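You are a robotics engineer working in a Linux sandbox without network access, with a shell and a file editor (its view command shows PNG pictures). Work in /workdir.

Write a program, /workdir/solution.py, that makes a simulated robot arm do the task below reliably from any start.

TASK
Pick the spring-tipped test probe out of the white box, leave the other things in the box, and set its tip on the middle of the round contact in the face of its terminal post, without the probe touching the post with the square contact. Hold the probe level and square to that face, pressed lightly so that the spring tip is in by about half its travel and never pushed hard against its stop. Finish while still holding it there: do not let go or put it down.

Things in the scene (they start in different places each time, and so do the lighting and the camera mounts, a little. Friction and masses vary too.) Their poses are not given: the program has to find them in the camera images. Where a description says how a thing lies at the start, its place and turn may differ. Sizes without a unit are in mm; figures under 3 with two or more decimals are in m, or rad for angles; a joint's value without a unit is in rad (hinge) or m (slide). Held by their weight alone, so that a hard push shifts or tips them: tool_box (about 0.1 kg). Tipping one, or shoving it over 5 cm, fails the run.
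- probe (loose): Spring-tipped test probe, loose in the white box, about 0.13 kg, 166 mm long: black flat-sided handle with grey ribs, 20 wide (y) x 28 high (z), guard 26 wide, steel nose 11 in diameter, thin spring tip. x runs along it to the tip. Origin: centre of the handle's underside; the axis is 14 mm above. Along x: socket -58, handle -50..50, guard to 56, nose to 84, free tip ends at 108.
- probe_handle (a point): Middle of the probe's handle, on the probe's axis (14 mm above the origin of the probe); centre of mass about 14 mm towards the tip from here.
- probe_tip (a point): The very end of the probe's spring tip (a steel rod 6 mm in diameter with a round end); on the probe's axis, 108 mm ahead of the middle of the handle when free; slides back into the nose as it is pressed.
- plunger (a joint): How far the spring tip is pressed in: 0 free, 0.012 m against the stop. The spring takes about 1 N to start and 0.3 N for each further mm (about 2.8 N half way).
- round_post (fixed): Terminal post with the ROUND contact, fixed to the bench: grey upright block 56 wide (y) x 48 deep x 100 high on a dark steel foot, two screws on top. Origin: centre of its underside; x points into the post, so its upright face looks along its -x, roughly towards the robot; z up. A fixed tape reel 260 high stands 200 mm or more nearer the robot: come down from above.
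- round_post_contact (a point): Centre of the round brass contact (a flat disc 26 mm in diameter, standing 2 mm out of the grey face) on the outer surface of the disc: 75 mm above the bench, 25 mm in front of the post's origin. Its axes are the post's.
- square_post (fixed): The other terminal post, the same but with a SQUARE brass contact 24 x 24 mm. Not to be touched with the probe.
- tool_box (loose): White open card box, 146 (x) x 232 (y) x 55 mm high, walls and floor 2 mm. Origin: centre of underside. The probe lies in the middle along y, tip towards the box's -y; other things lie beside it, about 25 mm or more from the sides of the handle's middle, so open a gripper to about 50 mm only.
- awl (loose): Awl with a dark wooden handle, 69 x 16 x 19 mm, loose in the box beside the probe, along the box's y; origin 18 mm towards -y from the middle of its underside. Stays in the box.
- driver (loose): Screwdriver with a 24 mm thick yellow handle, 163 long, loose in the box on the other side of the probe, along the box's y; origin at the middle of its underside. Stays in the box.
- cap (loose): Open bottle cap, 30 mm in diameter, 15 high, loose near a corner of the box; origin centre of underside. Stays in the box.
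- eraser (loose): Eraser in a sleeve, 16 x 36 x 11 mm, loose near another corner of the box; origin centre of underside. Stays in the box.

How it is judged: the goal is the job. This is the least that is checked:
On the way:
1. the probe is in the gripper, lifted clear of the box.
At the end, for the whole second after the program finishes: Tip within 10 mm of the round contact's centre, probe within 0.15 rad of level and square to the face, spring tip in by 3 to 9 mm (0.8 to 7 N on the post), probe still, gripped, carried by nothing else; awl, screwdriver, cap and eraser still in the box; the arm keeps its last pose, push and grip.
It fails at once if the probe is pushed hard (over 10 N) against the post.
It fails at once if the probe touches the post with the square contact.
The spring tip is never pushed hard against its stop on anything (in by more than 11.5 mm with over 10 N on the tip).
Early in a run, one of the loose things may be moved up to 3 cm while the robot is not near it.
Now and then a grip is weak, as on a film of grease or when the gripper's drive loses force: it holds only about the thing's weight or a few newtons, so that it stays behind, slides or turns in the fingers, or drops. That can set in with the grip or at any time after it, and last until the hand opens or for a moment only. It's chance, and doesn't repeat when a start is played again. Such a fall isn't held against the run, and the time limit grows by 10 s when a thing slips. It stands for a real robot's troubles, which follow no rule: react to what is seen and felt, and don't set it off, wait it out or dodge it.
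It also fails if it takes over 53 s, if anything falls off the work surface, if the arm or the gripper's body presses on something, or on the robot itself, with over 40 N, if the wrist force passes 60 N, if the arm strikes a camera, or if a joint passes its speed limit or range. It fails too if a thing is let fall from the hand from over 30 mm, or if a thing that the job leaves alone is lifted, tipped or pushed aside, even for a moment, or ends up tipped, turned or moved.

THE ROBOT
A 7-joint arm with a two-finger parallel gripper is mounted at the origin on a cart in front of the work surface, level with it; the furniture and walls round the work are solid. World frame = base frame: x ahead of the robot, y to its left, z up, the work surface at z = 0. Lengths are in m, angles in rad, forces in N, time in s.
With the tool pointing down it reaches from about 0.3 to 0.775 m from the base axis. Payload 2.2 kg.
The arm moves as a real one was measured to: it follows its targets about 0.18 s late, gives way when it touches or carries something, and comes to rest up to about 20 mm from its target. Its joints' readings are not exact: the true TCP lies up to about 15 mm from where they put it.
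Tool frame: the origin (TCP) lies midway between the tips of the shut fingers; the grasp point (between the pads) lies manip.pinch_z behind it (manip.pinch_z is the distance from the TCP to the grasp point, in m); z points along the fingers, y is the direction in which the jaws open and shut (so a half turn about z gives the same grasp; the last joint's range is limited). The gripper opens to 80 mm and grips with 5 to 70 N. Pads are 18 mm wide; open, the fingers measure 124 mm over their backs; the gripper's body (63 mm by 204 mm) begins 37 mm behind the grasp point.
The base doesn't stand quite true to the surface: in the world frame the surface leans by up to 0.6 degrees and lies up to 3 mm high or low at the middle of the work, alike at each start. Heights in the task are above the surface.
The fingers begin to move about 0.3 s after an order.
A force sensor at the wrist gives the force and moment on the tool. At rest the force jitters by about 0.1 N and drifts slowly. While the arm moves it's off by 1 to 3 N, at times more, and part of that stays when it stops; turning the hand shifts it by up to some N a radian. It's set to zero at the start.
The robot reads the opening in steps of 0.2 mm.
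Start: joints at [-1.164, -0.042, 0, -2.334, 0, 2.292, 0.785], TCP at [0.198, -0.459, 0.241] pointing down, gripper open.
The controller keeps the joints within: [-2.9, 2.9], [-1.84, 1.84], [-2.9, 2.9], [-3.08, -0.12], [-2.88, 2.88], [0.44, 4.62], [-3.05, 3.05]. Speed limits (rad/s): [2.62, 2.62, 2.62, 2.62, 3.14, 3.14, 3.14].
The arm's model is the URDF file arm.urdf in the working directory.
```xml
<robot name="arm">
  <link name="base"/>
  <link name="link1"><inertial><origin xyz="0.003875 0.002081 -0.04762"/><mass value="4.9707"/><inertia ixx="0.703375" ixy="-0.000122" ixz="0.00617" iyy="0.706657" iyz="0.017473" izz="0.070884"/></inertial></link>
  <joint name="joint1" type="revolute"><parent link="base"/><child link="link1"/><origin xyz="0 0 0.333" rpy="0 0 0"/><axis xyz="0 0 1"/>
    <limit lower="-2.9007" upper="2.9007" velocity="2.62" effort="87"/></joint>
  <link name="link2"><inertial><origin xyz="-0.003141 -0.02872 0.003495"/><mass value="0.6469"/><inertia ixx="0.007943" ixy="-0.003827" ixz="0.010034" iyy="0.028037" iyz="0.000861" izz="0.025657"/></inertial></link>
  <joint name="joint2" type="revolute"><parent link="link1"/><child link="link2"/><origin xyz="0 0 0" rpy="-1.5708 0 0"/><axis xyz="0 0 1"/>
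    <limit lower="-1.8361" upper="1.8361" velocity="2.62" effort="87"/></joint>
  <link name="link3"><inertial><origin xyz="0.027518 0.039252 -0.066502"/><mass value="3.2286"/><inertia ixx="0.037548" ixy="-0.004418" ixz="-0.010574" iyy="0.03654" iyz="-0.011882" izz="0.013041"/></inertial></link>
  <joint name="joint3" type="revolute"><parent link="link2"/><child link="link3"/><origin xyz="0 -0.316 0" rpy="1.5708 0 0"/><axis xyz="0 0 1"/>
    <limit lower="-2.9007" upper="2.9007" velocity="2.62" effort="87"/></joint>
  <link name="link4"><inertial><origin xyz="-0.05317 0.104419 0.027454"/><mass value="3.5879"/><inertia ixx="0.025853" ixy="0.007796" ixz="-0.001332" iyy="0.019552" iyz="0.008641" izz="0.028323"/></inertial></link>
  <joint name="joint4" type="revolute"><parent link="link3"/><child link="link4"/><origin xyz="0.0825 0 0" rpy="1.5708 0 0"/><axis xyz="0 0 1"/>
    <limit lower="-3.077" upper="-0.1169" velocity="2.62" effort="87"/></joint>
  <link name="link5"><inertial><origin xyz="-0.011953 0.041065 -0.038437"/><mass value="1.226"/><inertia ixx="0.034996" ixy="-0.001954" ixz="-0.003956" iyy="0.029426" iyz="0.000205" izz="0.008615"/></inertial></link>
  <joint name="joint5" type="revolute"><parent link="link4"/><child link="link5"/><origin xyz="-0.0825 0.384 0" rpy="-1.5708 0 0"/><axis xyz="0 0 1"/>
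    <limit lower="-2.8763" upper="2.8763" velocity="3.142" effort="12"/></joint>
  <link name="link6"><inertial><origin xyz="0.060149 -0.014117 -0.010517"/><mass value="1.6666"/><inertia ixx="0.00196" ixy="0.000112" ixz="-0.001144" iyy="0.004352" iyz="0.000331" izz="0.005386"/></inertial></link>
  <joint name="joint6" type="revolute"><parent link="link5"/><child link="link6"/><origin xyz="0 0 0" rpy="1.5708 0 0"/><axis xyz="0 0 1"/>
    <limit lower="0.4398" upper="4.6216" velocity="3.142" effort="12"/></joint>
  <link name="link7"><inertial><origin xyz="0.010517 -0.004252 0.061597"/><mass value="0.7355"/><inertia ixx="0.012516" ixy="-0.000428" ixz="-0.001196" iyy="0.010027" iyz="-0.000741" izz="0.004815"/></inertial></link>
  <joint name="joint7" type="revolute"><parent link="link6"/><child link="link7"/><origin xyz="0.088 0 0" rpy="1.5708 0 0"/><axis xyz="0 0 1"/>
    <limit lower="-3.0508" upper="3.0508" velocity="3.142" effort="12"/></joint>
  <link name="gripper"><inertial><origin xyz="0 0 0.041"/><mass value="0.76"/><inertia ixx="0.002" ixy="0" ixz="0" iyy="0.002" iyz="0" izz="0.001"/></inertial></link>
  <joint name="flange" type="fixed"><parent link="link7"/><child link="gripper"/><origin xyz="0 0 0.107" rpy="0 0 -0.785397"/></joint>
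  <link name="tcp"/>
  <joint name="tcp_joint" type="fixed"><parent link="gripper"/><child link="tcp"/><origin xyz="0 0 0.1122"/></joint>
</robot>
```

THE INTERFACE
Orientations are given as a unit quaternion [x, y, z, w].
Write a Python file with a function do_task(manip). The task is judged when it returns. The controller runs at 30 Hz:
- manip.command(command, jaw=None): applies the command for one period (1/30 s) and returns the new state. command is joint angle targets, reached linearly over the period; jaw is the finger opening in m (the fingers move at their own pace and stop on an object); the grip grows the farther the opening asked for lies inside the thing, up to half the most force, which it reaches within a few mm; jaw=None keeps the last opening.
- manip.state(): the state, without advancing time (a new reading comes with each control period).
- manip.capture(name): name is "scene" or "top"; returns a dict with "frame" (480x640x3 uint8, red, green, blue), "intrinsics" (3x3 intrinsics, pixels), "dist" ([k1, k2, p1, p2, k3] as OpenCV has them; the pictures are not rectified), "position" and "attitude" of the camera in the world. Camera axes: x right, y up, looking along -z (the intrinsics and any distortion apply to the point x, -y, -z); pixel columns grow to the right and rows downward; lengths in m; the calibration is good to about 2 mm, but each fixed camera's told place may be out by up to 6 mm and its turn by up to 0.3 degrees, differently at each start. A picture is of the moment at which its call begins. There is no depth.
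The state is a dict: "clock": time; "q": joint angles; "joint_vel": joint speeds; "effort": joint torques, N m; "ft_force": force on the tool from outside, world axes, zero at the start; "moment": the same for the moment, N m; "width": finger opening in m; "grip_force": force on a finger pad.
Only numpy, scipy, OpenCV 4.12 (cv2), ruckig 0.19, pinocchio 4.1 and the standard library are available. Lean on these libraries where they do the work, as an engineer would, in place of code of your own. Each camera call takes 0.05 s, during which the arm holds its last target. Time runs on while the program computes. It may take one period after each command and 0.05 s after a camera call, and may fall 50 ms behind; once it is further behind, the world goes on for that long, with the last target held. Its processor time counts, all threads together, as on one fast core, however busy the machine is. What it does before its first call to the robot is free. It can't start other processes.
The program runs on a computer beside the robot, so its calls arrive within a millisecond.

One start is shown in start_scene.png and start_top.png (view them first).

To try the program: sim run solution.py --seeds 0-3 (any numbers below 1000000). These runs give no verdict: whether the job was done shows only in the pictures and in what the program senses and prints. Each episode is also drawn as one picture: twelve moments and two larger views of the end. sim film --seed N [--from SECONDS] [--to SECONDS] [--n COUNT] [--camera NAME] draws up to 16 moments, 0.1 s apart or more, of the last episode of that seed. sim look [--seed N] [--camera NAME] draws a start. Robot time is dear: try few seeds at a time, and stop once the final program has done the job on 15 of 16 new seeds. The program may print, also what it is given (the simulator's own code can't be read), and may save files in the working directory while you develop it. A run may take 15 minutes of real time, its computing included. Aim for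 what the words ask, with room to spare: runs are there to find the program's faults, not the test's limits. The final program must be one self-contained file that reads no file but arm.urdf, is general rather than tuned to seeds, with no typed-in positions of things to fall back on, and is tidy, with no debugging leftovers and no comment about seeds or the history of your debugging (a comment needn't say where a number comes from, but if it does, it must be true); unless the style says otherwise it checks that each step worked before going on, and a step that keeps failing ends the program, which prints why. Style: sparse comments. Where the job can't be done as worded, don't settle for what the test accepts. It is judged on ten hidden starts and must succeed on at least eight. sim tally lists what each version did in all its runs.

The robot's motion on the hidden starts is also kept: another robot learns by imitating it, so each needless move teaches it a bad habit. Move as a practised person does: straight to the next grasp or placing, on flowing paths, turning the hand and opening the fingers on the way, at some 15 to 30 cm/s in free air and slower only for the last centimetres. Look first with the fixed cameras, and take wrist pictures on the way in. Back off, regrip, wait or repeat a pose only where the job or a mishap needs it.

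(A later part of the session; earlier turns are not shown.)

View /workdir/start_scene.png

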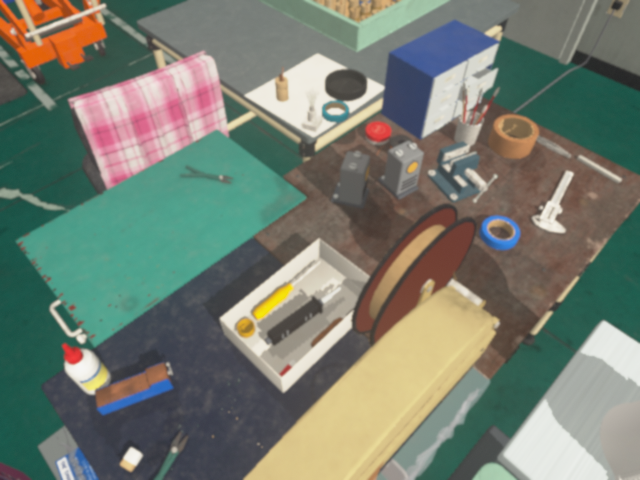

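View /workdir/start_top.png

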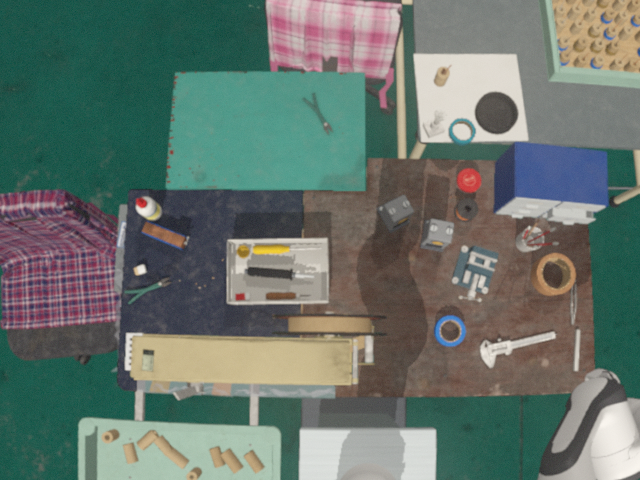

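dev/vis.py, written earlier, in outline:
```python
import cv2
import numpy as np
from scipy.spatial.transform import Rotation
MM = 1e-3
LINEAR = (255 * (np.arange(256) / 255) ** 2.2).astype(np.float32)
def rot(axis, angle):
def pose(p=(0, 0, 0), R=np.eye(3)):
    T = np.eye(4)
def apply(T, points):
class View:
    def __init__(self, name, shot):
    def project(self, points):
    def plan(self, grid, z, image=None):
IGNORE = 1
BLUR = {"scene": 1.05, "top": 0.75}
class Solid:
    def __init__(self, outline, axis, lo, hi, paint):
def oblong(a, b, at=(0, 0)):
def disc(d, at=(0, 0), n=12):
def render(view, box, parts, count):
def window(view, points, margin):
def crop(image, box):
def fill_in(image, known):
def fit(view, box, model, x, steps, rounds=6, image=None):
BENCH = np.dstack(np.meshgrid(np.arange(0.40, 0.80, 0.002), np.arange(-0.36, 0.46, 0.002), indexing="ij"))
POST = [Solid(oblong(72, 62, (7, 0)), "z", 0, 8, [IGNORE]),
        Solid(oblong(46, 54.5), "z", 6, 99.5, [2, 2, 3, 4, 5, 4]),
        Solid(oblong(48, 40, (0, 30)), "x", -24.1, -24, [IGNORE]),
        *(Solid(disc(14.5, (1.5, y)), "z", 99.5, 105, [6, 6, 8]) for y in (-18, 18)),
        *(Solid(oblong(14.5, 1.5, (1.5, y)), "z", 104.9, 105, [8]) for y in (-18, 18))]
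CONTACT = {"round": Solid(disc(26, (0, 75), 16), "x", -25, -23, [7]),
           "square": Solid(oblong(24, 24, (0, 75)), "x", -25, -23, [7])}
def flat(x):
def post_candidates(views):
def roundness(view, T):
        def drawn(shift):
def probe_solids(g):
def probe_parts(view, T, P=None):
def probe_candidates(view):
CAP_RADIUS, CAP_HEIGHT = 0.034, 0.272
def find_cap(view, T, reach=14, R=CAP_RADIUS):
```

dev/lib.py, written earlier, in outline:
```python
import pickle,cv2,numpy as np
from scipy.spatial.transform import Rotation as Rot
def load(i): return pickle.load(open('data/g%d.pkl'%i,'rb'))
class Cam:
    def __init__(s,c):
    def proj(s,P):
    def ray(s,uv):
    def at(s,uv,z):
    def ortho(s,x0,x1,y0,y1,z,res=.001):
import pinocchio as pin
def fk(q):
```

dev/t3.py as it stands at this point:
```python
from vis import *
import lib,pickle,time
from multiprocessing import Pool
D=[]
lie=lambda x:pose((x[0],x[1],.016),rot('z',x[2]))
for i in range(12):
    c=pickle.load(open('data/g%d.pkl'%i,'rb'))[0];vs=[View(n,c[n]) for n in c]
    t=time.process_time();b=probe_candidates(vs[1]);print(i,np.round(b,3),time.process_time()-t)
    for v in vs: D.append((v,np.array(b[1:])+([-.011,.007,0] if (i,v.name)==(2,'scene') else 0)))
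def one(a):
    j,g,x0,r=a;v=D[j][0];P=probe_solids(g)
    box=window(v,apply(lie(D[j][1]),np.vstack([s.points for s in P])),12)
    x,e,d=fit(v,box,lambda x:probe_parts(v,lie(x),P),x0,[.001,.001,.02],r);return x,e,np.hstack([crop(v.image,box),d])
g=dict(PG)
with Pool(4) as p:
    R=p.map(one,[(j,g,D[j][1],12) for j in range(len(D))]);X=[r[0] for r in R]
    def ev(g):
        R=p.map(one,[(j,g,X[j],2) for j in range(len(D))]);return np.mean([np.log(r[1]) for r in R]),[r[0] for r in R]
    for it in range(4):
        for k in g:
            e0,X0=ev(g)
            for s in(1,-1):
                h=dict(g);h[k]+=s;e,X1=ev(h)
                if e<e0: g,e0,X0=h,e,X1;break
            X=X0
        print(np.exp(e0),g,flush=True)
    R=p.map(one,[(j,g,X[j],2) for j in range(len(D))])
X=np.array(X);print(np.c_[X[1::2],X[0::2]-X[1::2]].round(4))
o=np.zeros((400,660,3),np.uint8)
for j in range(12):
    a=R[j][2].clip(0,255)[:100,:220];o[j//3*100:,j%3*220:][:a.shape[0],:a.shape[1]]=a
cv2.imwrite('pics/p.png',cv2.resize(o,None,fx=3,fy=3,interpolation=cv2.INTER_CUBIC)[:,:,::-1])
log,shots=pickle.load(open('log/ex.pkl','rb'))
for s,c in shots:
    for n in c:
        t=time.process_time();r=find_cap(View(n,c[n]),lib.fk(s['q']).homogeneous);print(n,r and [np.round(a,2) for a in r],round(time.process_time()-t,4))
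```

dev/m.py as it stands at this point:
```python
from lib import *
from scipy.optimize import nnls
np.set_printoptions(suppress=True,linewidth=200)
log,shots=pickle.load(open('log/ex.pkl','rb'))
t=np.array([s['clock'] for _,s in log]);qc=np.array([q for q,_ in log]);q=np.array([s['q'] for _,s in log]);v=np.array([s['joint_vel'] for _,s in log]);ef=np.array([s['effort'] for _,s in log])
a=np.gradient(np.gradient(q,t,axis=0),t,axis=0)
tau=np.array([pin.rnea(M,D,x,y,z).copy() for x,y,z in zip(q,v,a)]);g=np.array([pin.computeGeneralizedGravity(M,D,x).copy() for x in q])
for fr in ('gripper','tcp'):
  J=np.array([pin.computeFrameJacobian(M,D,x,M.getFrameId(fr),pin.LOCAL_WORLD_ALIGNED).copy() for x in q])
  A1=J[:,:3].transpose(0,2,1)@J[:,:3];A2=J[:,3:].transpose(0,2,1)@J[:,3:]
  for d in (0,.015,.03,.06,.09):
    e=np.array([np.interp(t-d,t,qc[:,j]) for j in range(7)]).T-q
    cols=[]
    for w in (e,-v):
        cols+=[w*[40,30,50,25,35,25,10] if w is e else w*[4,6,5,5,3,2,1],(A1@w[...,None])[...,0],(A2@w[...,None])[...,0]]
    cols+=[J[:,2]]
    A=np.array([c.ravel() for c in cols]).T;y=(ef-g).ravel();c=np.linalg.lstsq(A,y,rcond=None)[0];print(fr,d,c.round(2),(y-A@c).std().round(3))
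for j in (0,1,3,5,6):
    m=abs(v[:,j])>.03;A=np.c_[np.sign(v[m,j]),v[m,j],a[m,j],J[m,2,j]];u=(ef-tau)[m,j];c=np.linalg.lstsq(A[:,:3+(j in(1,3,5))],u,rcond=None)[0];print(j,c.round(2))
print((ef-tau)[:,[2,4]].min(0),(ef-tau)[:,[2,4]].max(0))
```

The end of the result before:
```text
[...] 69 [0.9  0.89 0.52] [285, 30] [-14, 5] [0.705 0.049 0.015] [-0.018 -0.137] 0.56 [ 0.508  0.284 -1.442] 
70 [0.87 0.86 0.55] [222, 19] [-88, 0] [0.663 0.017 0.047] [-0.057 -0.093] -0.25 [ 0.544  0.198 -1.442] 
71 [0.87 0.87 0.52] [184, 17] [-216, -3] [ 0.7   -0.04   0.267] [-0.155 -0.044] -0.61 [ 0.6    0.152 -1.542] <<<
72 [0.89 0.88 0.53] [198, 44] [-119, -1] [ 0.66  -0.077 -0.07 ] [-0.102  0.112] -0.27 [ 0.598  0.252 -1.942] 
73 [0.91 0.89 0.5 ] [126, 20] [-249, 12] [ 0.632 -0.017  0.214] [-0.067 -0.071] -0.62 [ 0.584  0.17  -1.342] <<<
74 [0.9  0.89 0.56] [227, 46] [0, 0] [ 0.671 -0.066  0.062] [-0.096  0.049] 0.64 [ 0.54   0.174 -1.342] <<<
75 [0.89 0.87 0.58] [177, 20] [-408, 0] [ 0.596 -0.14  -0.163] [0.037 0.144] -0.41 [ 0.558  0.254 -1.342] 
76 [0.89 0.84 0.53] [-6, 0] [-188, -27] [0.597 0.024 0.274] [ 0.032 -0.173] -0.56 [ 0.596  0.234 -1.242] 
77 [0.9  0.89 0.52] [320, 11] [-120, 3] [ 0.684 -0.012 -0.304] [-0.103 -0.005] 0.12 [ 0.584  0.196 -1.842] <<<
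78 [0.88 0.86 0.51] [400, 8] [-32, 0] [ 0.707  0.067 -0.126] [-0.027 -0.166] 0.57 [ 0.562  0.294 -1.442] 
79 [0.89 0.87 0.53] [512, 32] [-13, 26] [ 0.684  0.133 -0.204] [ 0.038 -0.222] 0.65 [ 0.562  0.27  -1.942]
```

```bash
cd /workdir; cat > dev/m.py <<'E'
import cv2,numpy as np
S=[39,67,77,30,74,23,36,40,76,71]
o=[]
for s in S:
    a=cv2.imread(f'looks/{s}_scene.png')[115:265,260:430];b=cv2.imread(f'looks/{s}_top.png')[130:280,310:480]
    im=cv2.resize(np.hstack([a,b]),None,fx=2.8,fy=2.5,interpolation=cv2.INTER_CUBIC);cv2.putText(im,str(s),(5,25),0,1,(255,255,255),2);o.append(im)
cv2.imwrite('pics/p.png',np.vstack([np.hstack(o[i:i+2]) for i in range(0,10,2)]))
E
python3 dev/m.py
```

View /workdir/pics/p.png

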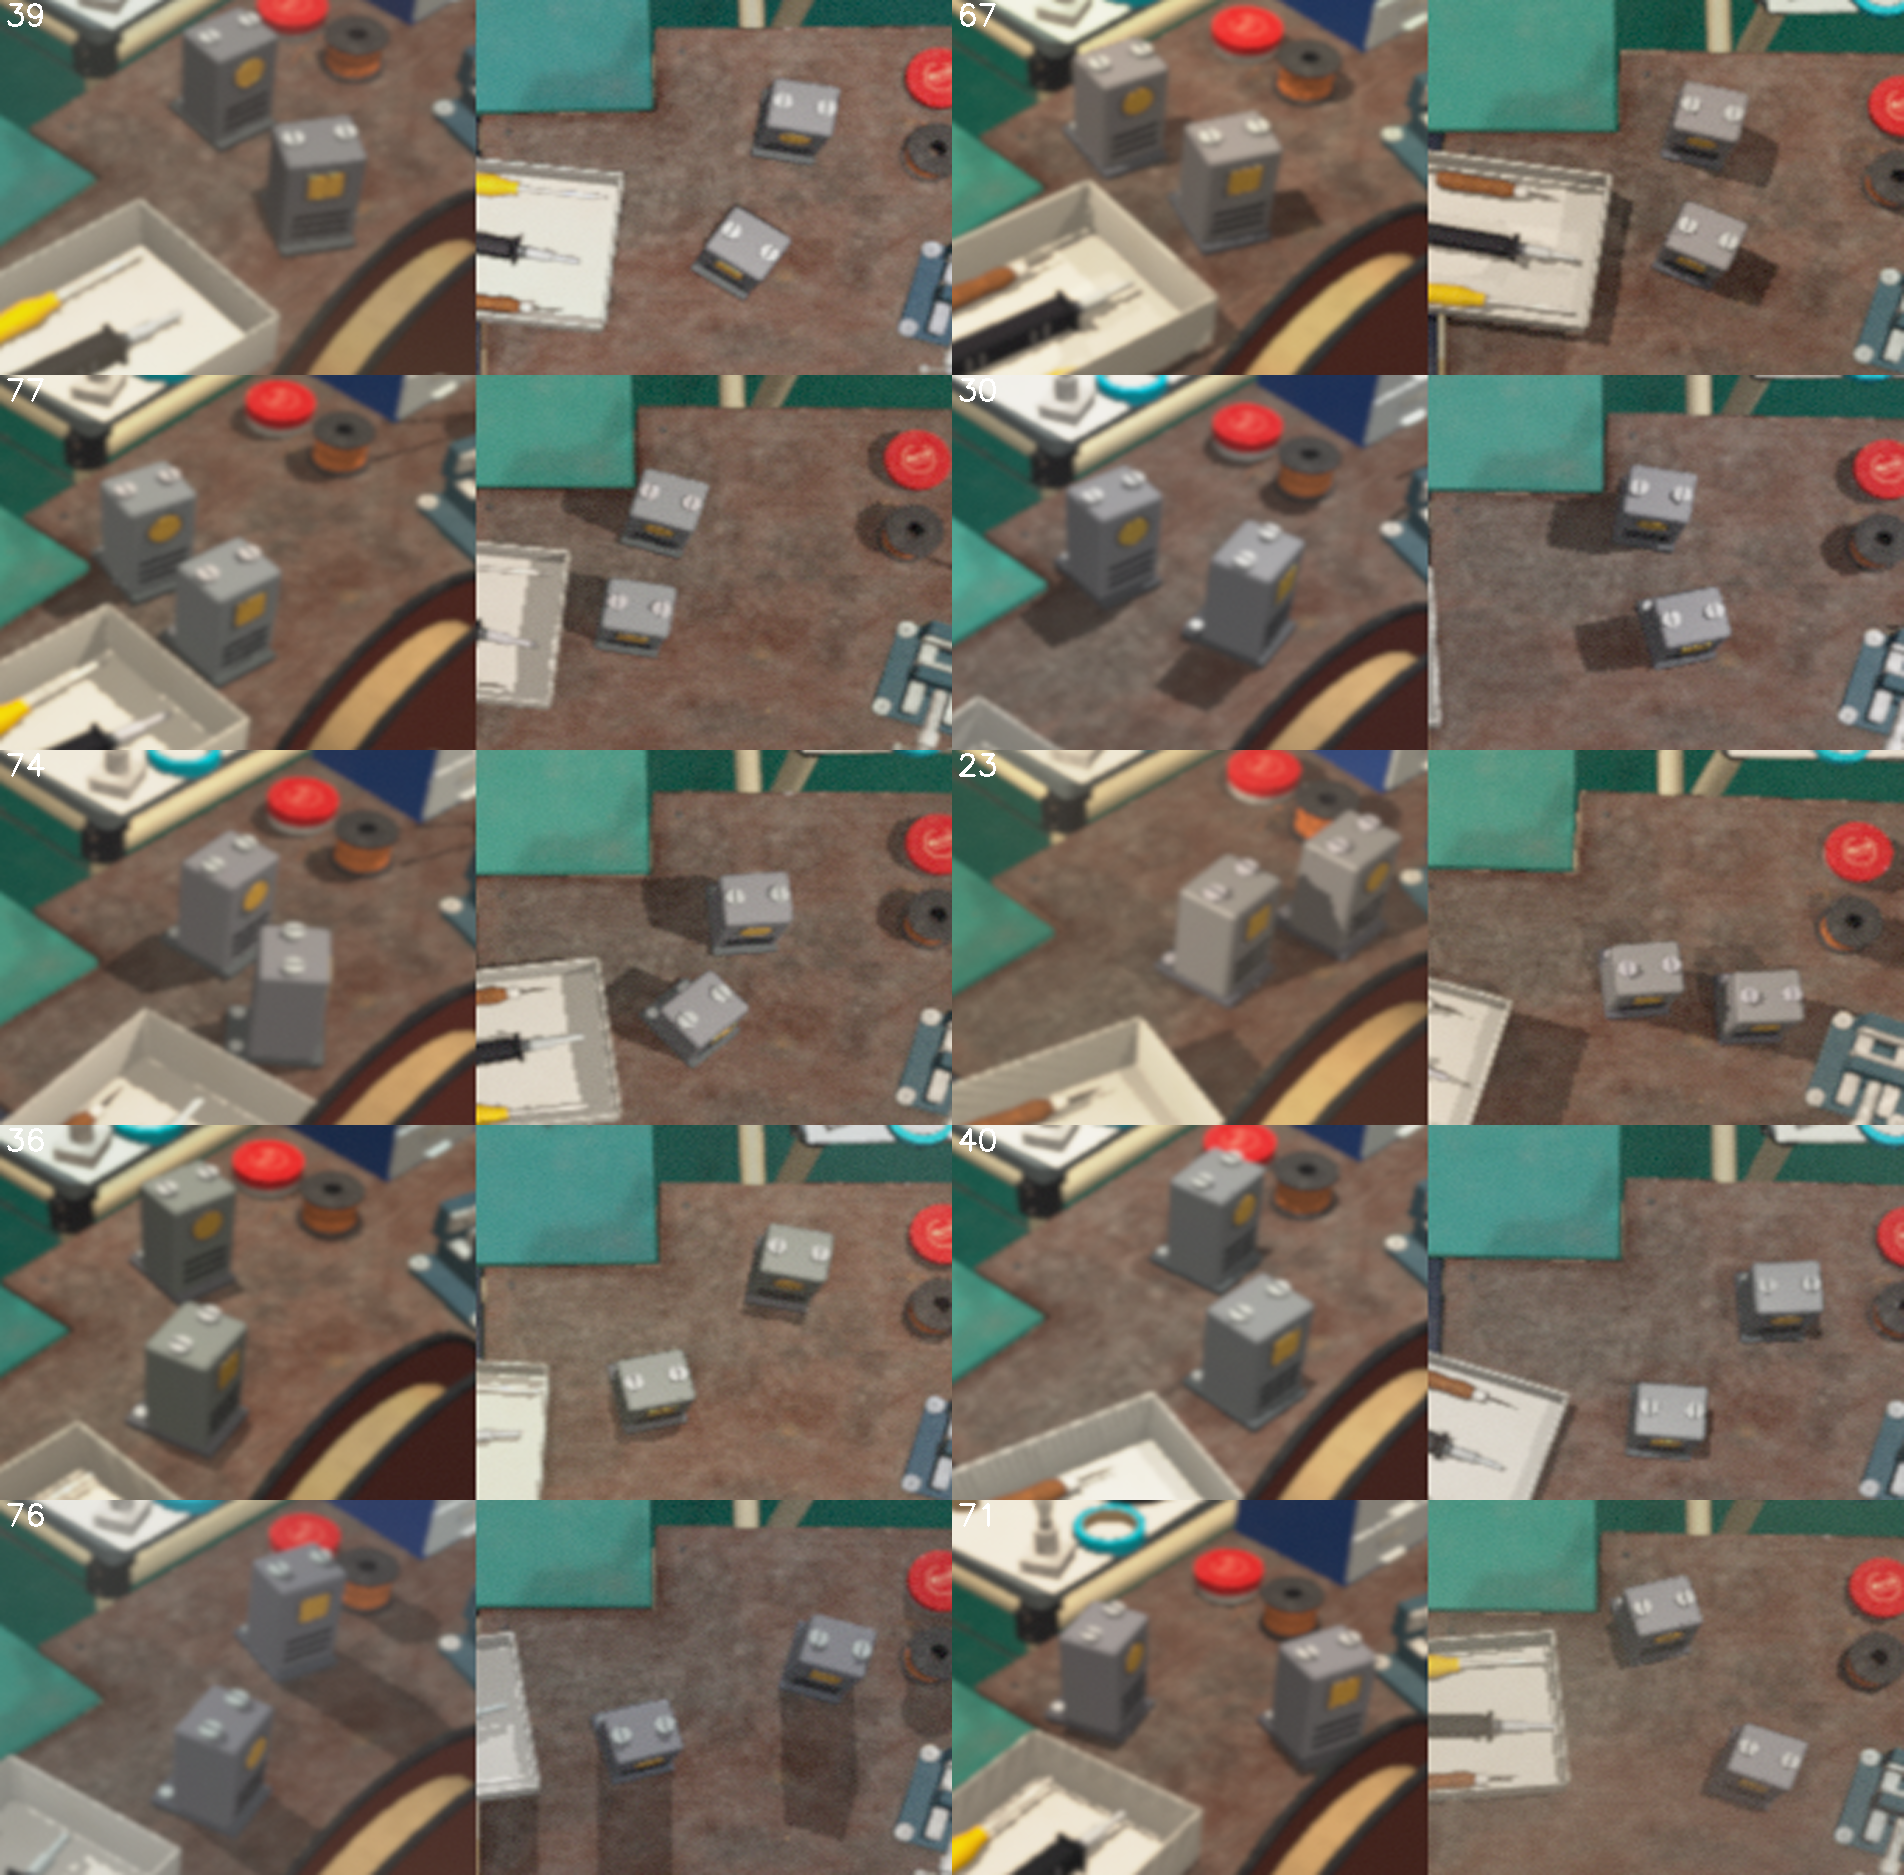

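```bash
cd /workdir; cat > dev/arm.py <<'E'
import time
import cv2
import numpy as np
import pinocchio as pin
import ruckig
from vis import rot, pose, apply
DT = 1 / 30

MODEL = pin.buildModelFromUrdf("arm.urdf")
DATA = MODEL.createData()


def frame(q, name):
    pin.framesForwardKinematics(MODEL, DATA, q)
    return DATA.oMf[MODEL.getFrameId(name)].homogeneous


def jacobian(q, name):
    return pin.computeFrameJacobian(MODEL, DATA, q, MODEL.getFrameId(name), pin.LOCAL_WORLD_ALIGNED)


def solve_ik(T, q, rounds=3):
    """The elbow stays in the arm's plane, and leaves it only to keep joint 7 within its range."""
    q = q.copy()
    for _ in range(rounds):
        now = frame(q, "tcp")
        error = np.r_[T[:3, 3] - now[:3, 3], pin.log3(T[:3, :3] @ now[:3, :3].T), -q[2]]
        q += np.clip(np.linalg.solve(np.vstack([jacobian(q, "tcp"), np.eye(7)[2]]), error), -0.4, 0.4)
    return q


def to_polar(p, yaw, pitch=0.0, roll=0.0):
    return np.array([np.hypot(p[0], p[1]), np.arctan2(p[1], p[0]), p[2], yaw, pitch, roll])


def from_polar(x):
    return pose((x[0] * np.cos(x[1]), x[0] * np.sin(x[1]), x[2]), rot("z", x[3]) @ rot("y", x[4]) @ rot("x", x[5]))


class Stroke:
    """One jerk-limited step in (radius, bearing, height, yaw, pitch, roll). Overlapping strokes add up."""

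    def __init__(self, step, start, speed, at_least):
        self.step, self.start = step, start
        length = max(np.linalg.norm(step[:3] * [1, 0.55, 1]), 0.2 * np.abs(step[3:]).max(), 1e-6)
        ask = ruckig.InputParameter(1)
        ask.target_position = [1.0]
        ask.max_velocity, ask.max_acceleration, ask.max_jerk = [speed / length], [0.8 / length], [4.0 / length]
        self.progress = ruckig.Trajectory(1)
        ruckig.Ruckig(1).calculate(ask, self.progress)
        self.duration = max(self.progress.duration, at_least)
        self.end = start + self.duration

    def at(self, t):
        share = min(max((t - self.start) / self.duration, 0), 1)
        return self.step * self.progress.at_time(share * self.progress.duration)[0][0]


class Arm:
    JOINT_SPRING, TOOL_SPRING = np.array([40, 30, 50, 25, 35, 25, 10.0]), np.repeat([400, 15.0], 3)
    JOINT_DAMPER, TOOL_DAMPER = np.array([4, 6, 5, 5, 3, 2, 1.0]), np.repeat([37, 2.0], 3)
    FRICTION = np.array([0.95, 1.1, 1.0, 1.05, 0.5, 0.6, 0.5])
    LAG = 0.07
    KI, KP, FF, V0, LAM = 2.5, 0.3, 0.8, 0.01, 3.0

    def __init__(self, manip):
        self.manip = manip
        self.state = manip.state()
        self.tool = pose((0, 0, -manip.pinch_z), rot("x", np.pi))
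        self.offsets = np.zeros(7)
        self.eased_offsets = np.zeros(7)
        self.q = self.state["q"].copy()
        hand = self.hand()
        self.origin = to_polar(hand[:3, 3], np.arctan2(hand[1, 0], hand[0, 0]))
        self.strokes = []
        self.history = [(self.now - 1, self.q)]
        self.trim = np.zeros(7)
        self.load = 0.0
        self.jaw = None

    @property
    def now(self):
        return self.state["clock"]

    def hand(self, q=None):
        return frame((self.state["q"] if q is None else q) + self.offsets, "tcp") @ np.linalg.inv(self.tool)

    def planned(self, t):
        return self.origin + sum(s.at(t) for s in self.strokes)

    def goal(self):
        return self.origin + sum(s.step for s in self.strokes)

    def add(self, step, start=None, speed=0.3, at_least=0.3):
        self.strokes.append(Stroke(np.array(step, float), self.now if start is None else start, speed, at_least))
        return self.strokes[-1]

    def tick(self, lead=0.0):
        self.state = self.manip.state()
        t = self.now + DT + lead
        for s in [s for s in self.strokes if s.end < self.now]:
            self.origin = self.origin + s.step
            self.strokes.remove(s)
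        self.eased_offsets += 0.2 * (self.offsets - self.eased_offsets)
        q, before, after = (solve_ik(from_polar(self.planned(t + d)) @ self.tool, self.q + self.eased_offsets) - self.eased_offsets
                            for d in (0, -DT, DT))
        self.q = q
        self.history = self.history[-12:] + [(t, q)]
        times, past = zip(*self.history)
        error = np.array([np.interp(self.now - self.LAG, times, c) for c in np.transpose(past)]) - self.state["q"]
        speed, accel = (after - before) / (2 * DT), (after + before - 2 * q) / DT ** 2
        J = jacobian(q, "gripper")
        spring = np.diag(self.JOINT_SPRING) + J.T * self.TOOL_SPRING @ J
        damper = np.diag(self.JOINT_DAMPER) + J.T * self.TOOL_DAMPER @ J
        torque = damper @ speed + pin.crba(MODEL, DATA, q) @ accel + J[2] * self.load
        torque += self.FF * self.FRICTION * np.tanh((speed + self.LAM * error) / self.V0)
        self.trim = np.clip(self.trim + self.KI * DT * spring @ error, -6, 6)
        target = q + self.KP * error + np.linalg.solve(spring, torque + self.trim)
        self.state = self.manip.command(target, self.jaw)
        self.error=error;self.target=target
E
cat > dev/sur.py <<'E'
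from arm import *
import arm as A, lib, sys
class Sur:
    pinch_z=.0088
    def __init__(s,fs=1.,d=.065):
        s.q=np.array([-1.164,-.042,0,-2.334,0,2.292,.785]);s.v=np.zeros(7);s.t=0;s.T=[-1,0];s.C=[s.q.copy()]*2;s.fs=fs;s.d=d;s.D=MODEL.createData()
    def state(s): return dict(clock=s.t,q=s.q.copy())
    def run(s,T):
        h=1/600
        for i in range(round(T/h)):
            if i%5==0:
                J=jacobian(s.q,'gripper');K=np.diag(Arm.JOINT_SPRING)+J.T*Arm.TOOL_SPRING@J;B=np.diag(Arm.JOINT_DAMPER)+J.T*Arm.TOOL_DAMPER@J;Mm=pin.crba(MODEL,s.D,s.q)+np.eye(7)*.1;H=Mm+h*B
            k=np.searchsorted(s.T,s.t-s.d);qd=s.C[-1] if k>=len(s.T) else s.C[k-1]+(s.C[k]-s.C[k-1])*(s.t-s.d-s.T[k-1])/(s.T[k]-s.T[k-1])
            b=Mm@s.v+h*(K@(qd-s.q)-J[2]*3);v=s.v;F=Arm.FRICTION*s.fs*h
            for _ in range(3):
                for j in range(7):
                    r=b[j]-H[j]@v+H[j,j]*v[j];v[j]=np.sign(r)*max(abs(r)-F[j],0)/H[j,j]
            s.q=s.q+h*v;s.t+=h
    def command(s,c,jaw=None):
        if s.T[-1]<s.t-1e-6: s.T.append(s.t);s.C.append(s.C[-1])
        s.T.append(s.t+DT);s.C.append(c.copy());s.run(DT);return s.state()
def trial(a):
    par,fs,d=a
    m=Sur(fs,d);r=Arm(m);r.__dict__.update(par);L=[]
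    def to(p,yaw,**k): return r.add(to_polar(p,yaw)-r.goal(),**k)
    s=to((.56,.2,.16),-1.7,start=.1);s=to((.56,.2,.05),-1.7,start=s.end-.4);s=to((.56,.2,.025),-1.7,start=s.end-.3,speed=.04);t1=s.end+.2
    s=to((.56,.2,.16),-1.7,start=s.end+.8);s=to((.53,-.05,.16),0.1,start=s.end-.3);s=to((.53,-.05,.084),0.1,start=s.end-.3,speed=.15);t2=s.end+.3
    s=to((.55,-.048,.084),0.1,start=s.end+.5,speed=.015);end=s.end+1.2;n=0
    while r.now<end:
        n+=1;shot=n%8==0 and (2.8<r.now<t1-.4 or t2-1.2<r.now<t2)
        r.tick(.025*shot);P=from_polar(r.planned(r.now-r.LAG));H=r.hand()
        L.append(np.r_[r.now,(H-P)[:3,3]*1e3,pin.log3(H[:3,:3]@P[:3,:3].T),r.state['q'],H[:3,3]])
        if shot:m.run(.05)
    L=np.array(L);e=lambda a,b:np.linalg.norm(L[(L[:,0]>a)&(L[:,0]<b),1:4],axis=1).max().round(2)
    return L,(e(0,99),e(t1-.5,t1+.5),e(t2-.1,t2+.2),e(t2+.2,end-1.2),e(end-1,end),np.abs(L[L[:,0]>t2,4:7]).max().round(3),np.ptp(L[-20:,-3:],axis=0).max().round(4))
if __name__=='__main__':
    from multiprocessing import Pool
    P=[{},dict(FF=0),dict(KP=0),dict(KP=.6),dict(KI=1.5),dict(KI=4),dict(LAM=0),dict(LAM=1),dict(LAM=8),dict(FF=.6),dict(FF=1),dict(V0=.004),dict(V0=.03)]
    jobs=[(p,fs,d) for p in P for fs,d in((.7,.08),(1,.065),(1.3,.06))]
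    R=Pool(4).map(trial,jobs)
    for j,r in zip(jobs,R):print(j,*r[1])
    L=R[1][0];lib.plot([('e',L[:,1:4]),('rot',L[:,4:7]),('v',np.gradient(L[:,-3:],L[:,0],axis=0))],L[:,0],'pics/p.png')
E
time python3 dev/sur.py
```

View /workdir/pics/p.png

```text
({}, 0.7, 0.08) 4.47 1.0 1.27 0.93 0.46 0.001 0.0002
({}, 1, 0.065) 4.65 0.94 0.4 0.91 0.53 0.003 0.0001
({}, 1.3, 0.06) 7.11 1.14 1.83 1.85 0.62 0.006 0.0001
({'FF': 0}, 0.7, 0.08) 10.6 2.37 2.37 1.06 0.32 0.009 0.0
({'FF': 0}, 1, 0.065) 12.6 0.62 3.7 2.79 0.59 0.011 0.0002
({'FF': 0}, 1.3, 0.06) 14.96 0.84 5.42 3.76 2.27 0.013 0.0003
({'KP': 0}, 0.7, 0.08) 5.19 1.77 1.07 1.25 0.64 0.002 0.0002
({'KP': 0}, 1, 0.065) 5.28 1.08 0.63 0.71 0.14 0.004 0.0
({'KP': 0}, 1.3, 0.06) 8.04 1.24 2.37 1.88 0.56 0.007 0.0
({'KP': 0.6}, 0.7, 0.08) 3.43 0.99 1.12 1.22 0.3 0.002 0.0
({'KP': 0.6}, 1, 0.065) 4.13 0.8 0.7 1.48 0.85 0.002 0.0002
({'KP': 0.6}, 1.3, 0.06) 6.54 1.11 1.79 1.96 0.75 0.005 0.0002
({'KI': 1.5}, 0.7, 0.08) 4.58 0.86 0.97 1.24 0.34 0.002 0.0
({'KI': 1.5}, 1, 0.065) 4.92 0.84 0.68 0.97 0.4 0.003 0.0
({'KI': 1.5}, 1.3, 0.06) 7.03 1.37 2.61 2.37 1.3 0.007 0.0004
({'KI': 4}, 0.7, 0.08) 4.24 1.55 2.1 1.65 0.48 0.002 0.0
({'KI': 4}, 1, 0.065) 4.26 0.73 0.51 1.69 0.34 0.003 0.0
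({'KI': 4}, 1.3, 0.06) 7.24 0.78 1.15 1.35 0.41 0.006 0.0
({'LAM': 0}, 0.7, 0.08) 4.4 0.95 2.5 2.73 0.27 0.006 0.0
({'LAM': 0}, 1, 0.065) 4.68 0.93 1.39 2.27 0.21 0.005 0.0
({'LAM': 0}, 1.3, 0.06) 7.17 1.68 2.88 2.79 0.83 0.008 0.0006
({'LAM': 1}, 0.7, 0.08) 4.29 0.97 1.61 1.46 0.55 0.005 0.0002
({'LAM': 1}, 1, 0.065) 4.66 0.93 1.17 1.61 0.19 0.004 0.0
({'LAM': 1}, 1.3, 0.06) 7.15 1.24 2.13 2.04 0.65 0.006 0.0
({'LAM': 8}, 0.7, 0.08) 4.04 1.1 1.35 1.04 0.34 0.002 0.0
({'LAM': 8}, 1, 0.065) 4.65 1.07 0.44 0.56 0.11 0.004 0.0
({'LAM': 8}, 1.3, 0.06) 6.86 1.2 1.99 1.75 0.51 0.006 0.0001
({'FF': 0.6}, 0.7, 0.08) 4.74 1.03 1.32 1.5 0.16 0.004 0.0
({'FF': 0.6}, 1, 0.065) 6.16 0.93 0.98 1.39 0.13 0.005 0.0
({'FF': 0.6}, 1.3, 0.06) 9.38 1.07 2.79 2.23 0.73 0.008 0.0003
({'FF': 1}, 0.7, 0.08) 4.13 1.16 2.79 1.99 0.51 0.006 0.0002
({'FF': 1}, 1, 0.065) 4.54 0.98 0.49 1.49 0.16 0.005 0.0
({'FF': 1}, 1.3, 0.06) 5.28 1.21 1.24 1.47 0.94 0.004 0.0002
({'V0': 0.004}, 0.7, 0.08) 4.38 1.17 1.5 1.07 0.38 0.002 0.0001
({'V0': 0.004}, 1, 0.065) 4.77 0.79 0.39 0.62 0.12 0.004 0.0
({'V0': 0.004}, 1.3, 0.06) 6.78 0.99 1.81 1.72 0.41 0.005 0.0
({'V0': 0.03}, 0.7, 0.08) 4.11 1.1 1.22 2.51 0.5 0.004 0.0
({'V0': 0.03}, 1, 0.065) 5.0 1.22 1.26 2.03 0.26 0.004 0.0
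({'V0': 0.03}, 1.3, 0.06) 8.28 1.28 2.14 2.31 0.89 0.009 0.0005

real	0m8.079s
user	0m25.470s
sys	0m0.122s
```

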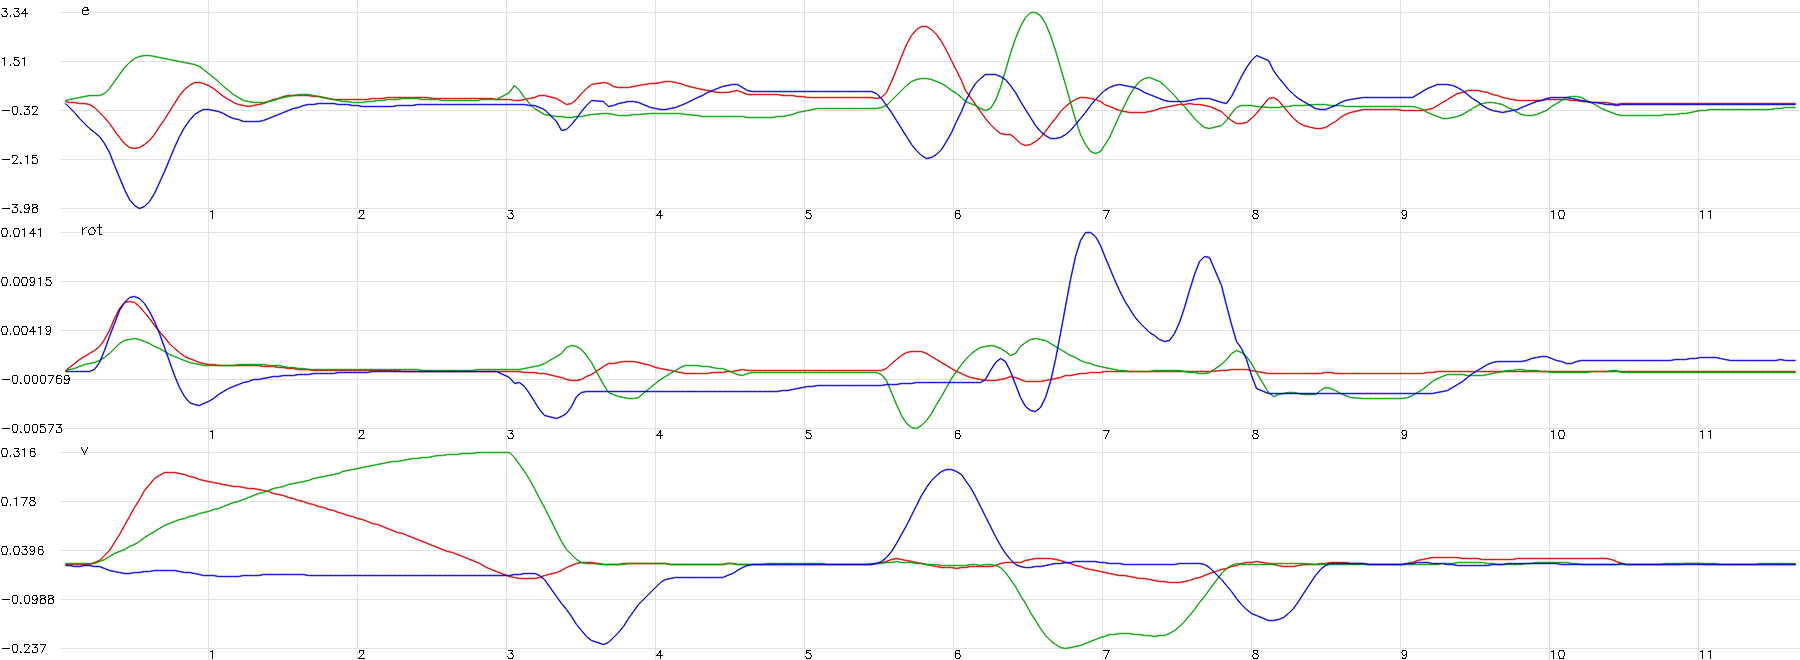

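```bash
cd /workdir; cat > dev/m.py <<'E'
from lib import *
C=[load(i)[0] for i in range(12)]
def plane(n,f,A,B):
    a,b=np.meshgrid(A,B);P=f(a,b);o=0
    for c in C:
        k=Cam(c[n]);uv=k.proj(P).astype(np.float32);o=o+cv2.remap(k.im,uv,None,cv2.INTER_CUBIC)/12.
    o=(255*(o/255)**.7).astype(np.uint8)
    for i,v in enumerate(A):
        if round(v*1e4)%500==0: cv2.line(o,(i,0),(i,2000),(0,255,255),1);cv2.putText(o,'%.2f'%v,(i,12),0,.45,(255,255,255))
    for i,v in enumerate(B):
        if round(v*1e4)%500==0: cv2.line(o,(0,i),(2000,i),(0,255,255),1);cv2.putText(o,'%.2f'%v,(0,i),0,.45,(255,255,255))
    return o
Y=np.arange(.3,-.1,-.0005)
a=plane('top',lambda y,x:np.stack([x,y,0*x+.145],-1),Y,np.arange(.55,.2,-.0005))
b=plane('top',lambda y,x:np.stack([x,y,0*x+.25],-1),Y,np.arange(.55,.2,-.0005))
c=plane('scene',lambda y,z:np.stack([0*y+.406,y,z],-1),Y,np.arange(.35,0,-.0005))
d=plane('scene',lambda y,x:np.stack([x,y,0*x+.145],-1),Y,np.arange(.55,.2,-.0005))
cv2.imwrite('pics/p.png',np.vstack([np.hstack([a,b])[:700],np.hstack([c[:700],d[:700]])])[:,:,::-1])
log,shots=pickle.load(open('log/ex.pkl','rb'));o=[]
a=np.linspace(0,2*np.pi,60)
for i in (3,6,8):
  for n in('scene','top'):
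    s,c=shots[i];k=Cam(c[n]);fk(s['q']);T=D.oMi[6].homogeneous.copy();T[0,3]+=.006;T5=D.oMi[5].homogeneous.copy();T5[0,3]+=.006;H=fk(s['q']).homogeneous;H[0,3]+=.006
    c0=k.proj(T[:3,3]).astype(int)-[105,85];im=cv2.resize(cv2.getRectSubPix(k.im,(210,210),tuple(c0+104.5)),None,fx=3,fy=3,interpolation=cv2.INTER_CUBIC)
    def dr(T,P,col): cv2.polylines(im,[((k.proj(P@T[:3,:3].T+T[:3,3])-c0+.5)*3).astype(np.int32)],True,col,1)
    for z in(.04,0,-.04,-.08,-.11): dr(T,np.c_[.044*np.cos(a),.044*np.sin(a),0*a+z],(255,0,0))
    for z in(-.0458,-.11): dr(H,np.array([[.0315,.102,z],[.0315,-.102,z],[-.0315,-.102,z],[-.0315,.102,z]]),(0,255,0))
    o.append(im)
cv2.imwrite('pics/o.png',np.vstack([np.hstack(o[0::2]),np.hstack(o[1::2])])[:,:,::-1])
E
python3 dev/m.py
```

View /workdir/pics/p.png

View /workdir/pics/o.png

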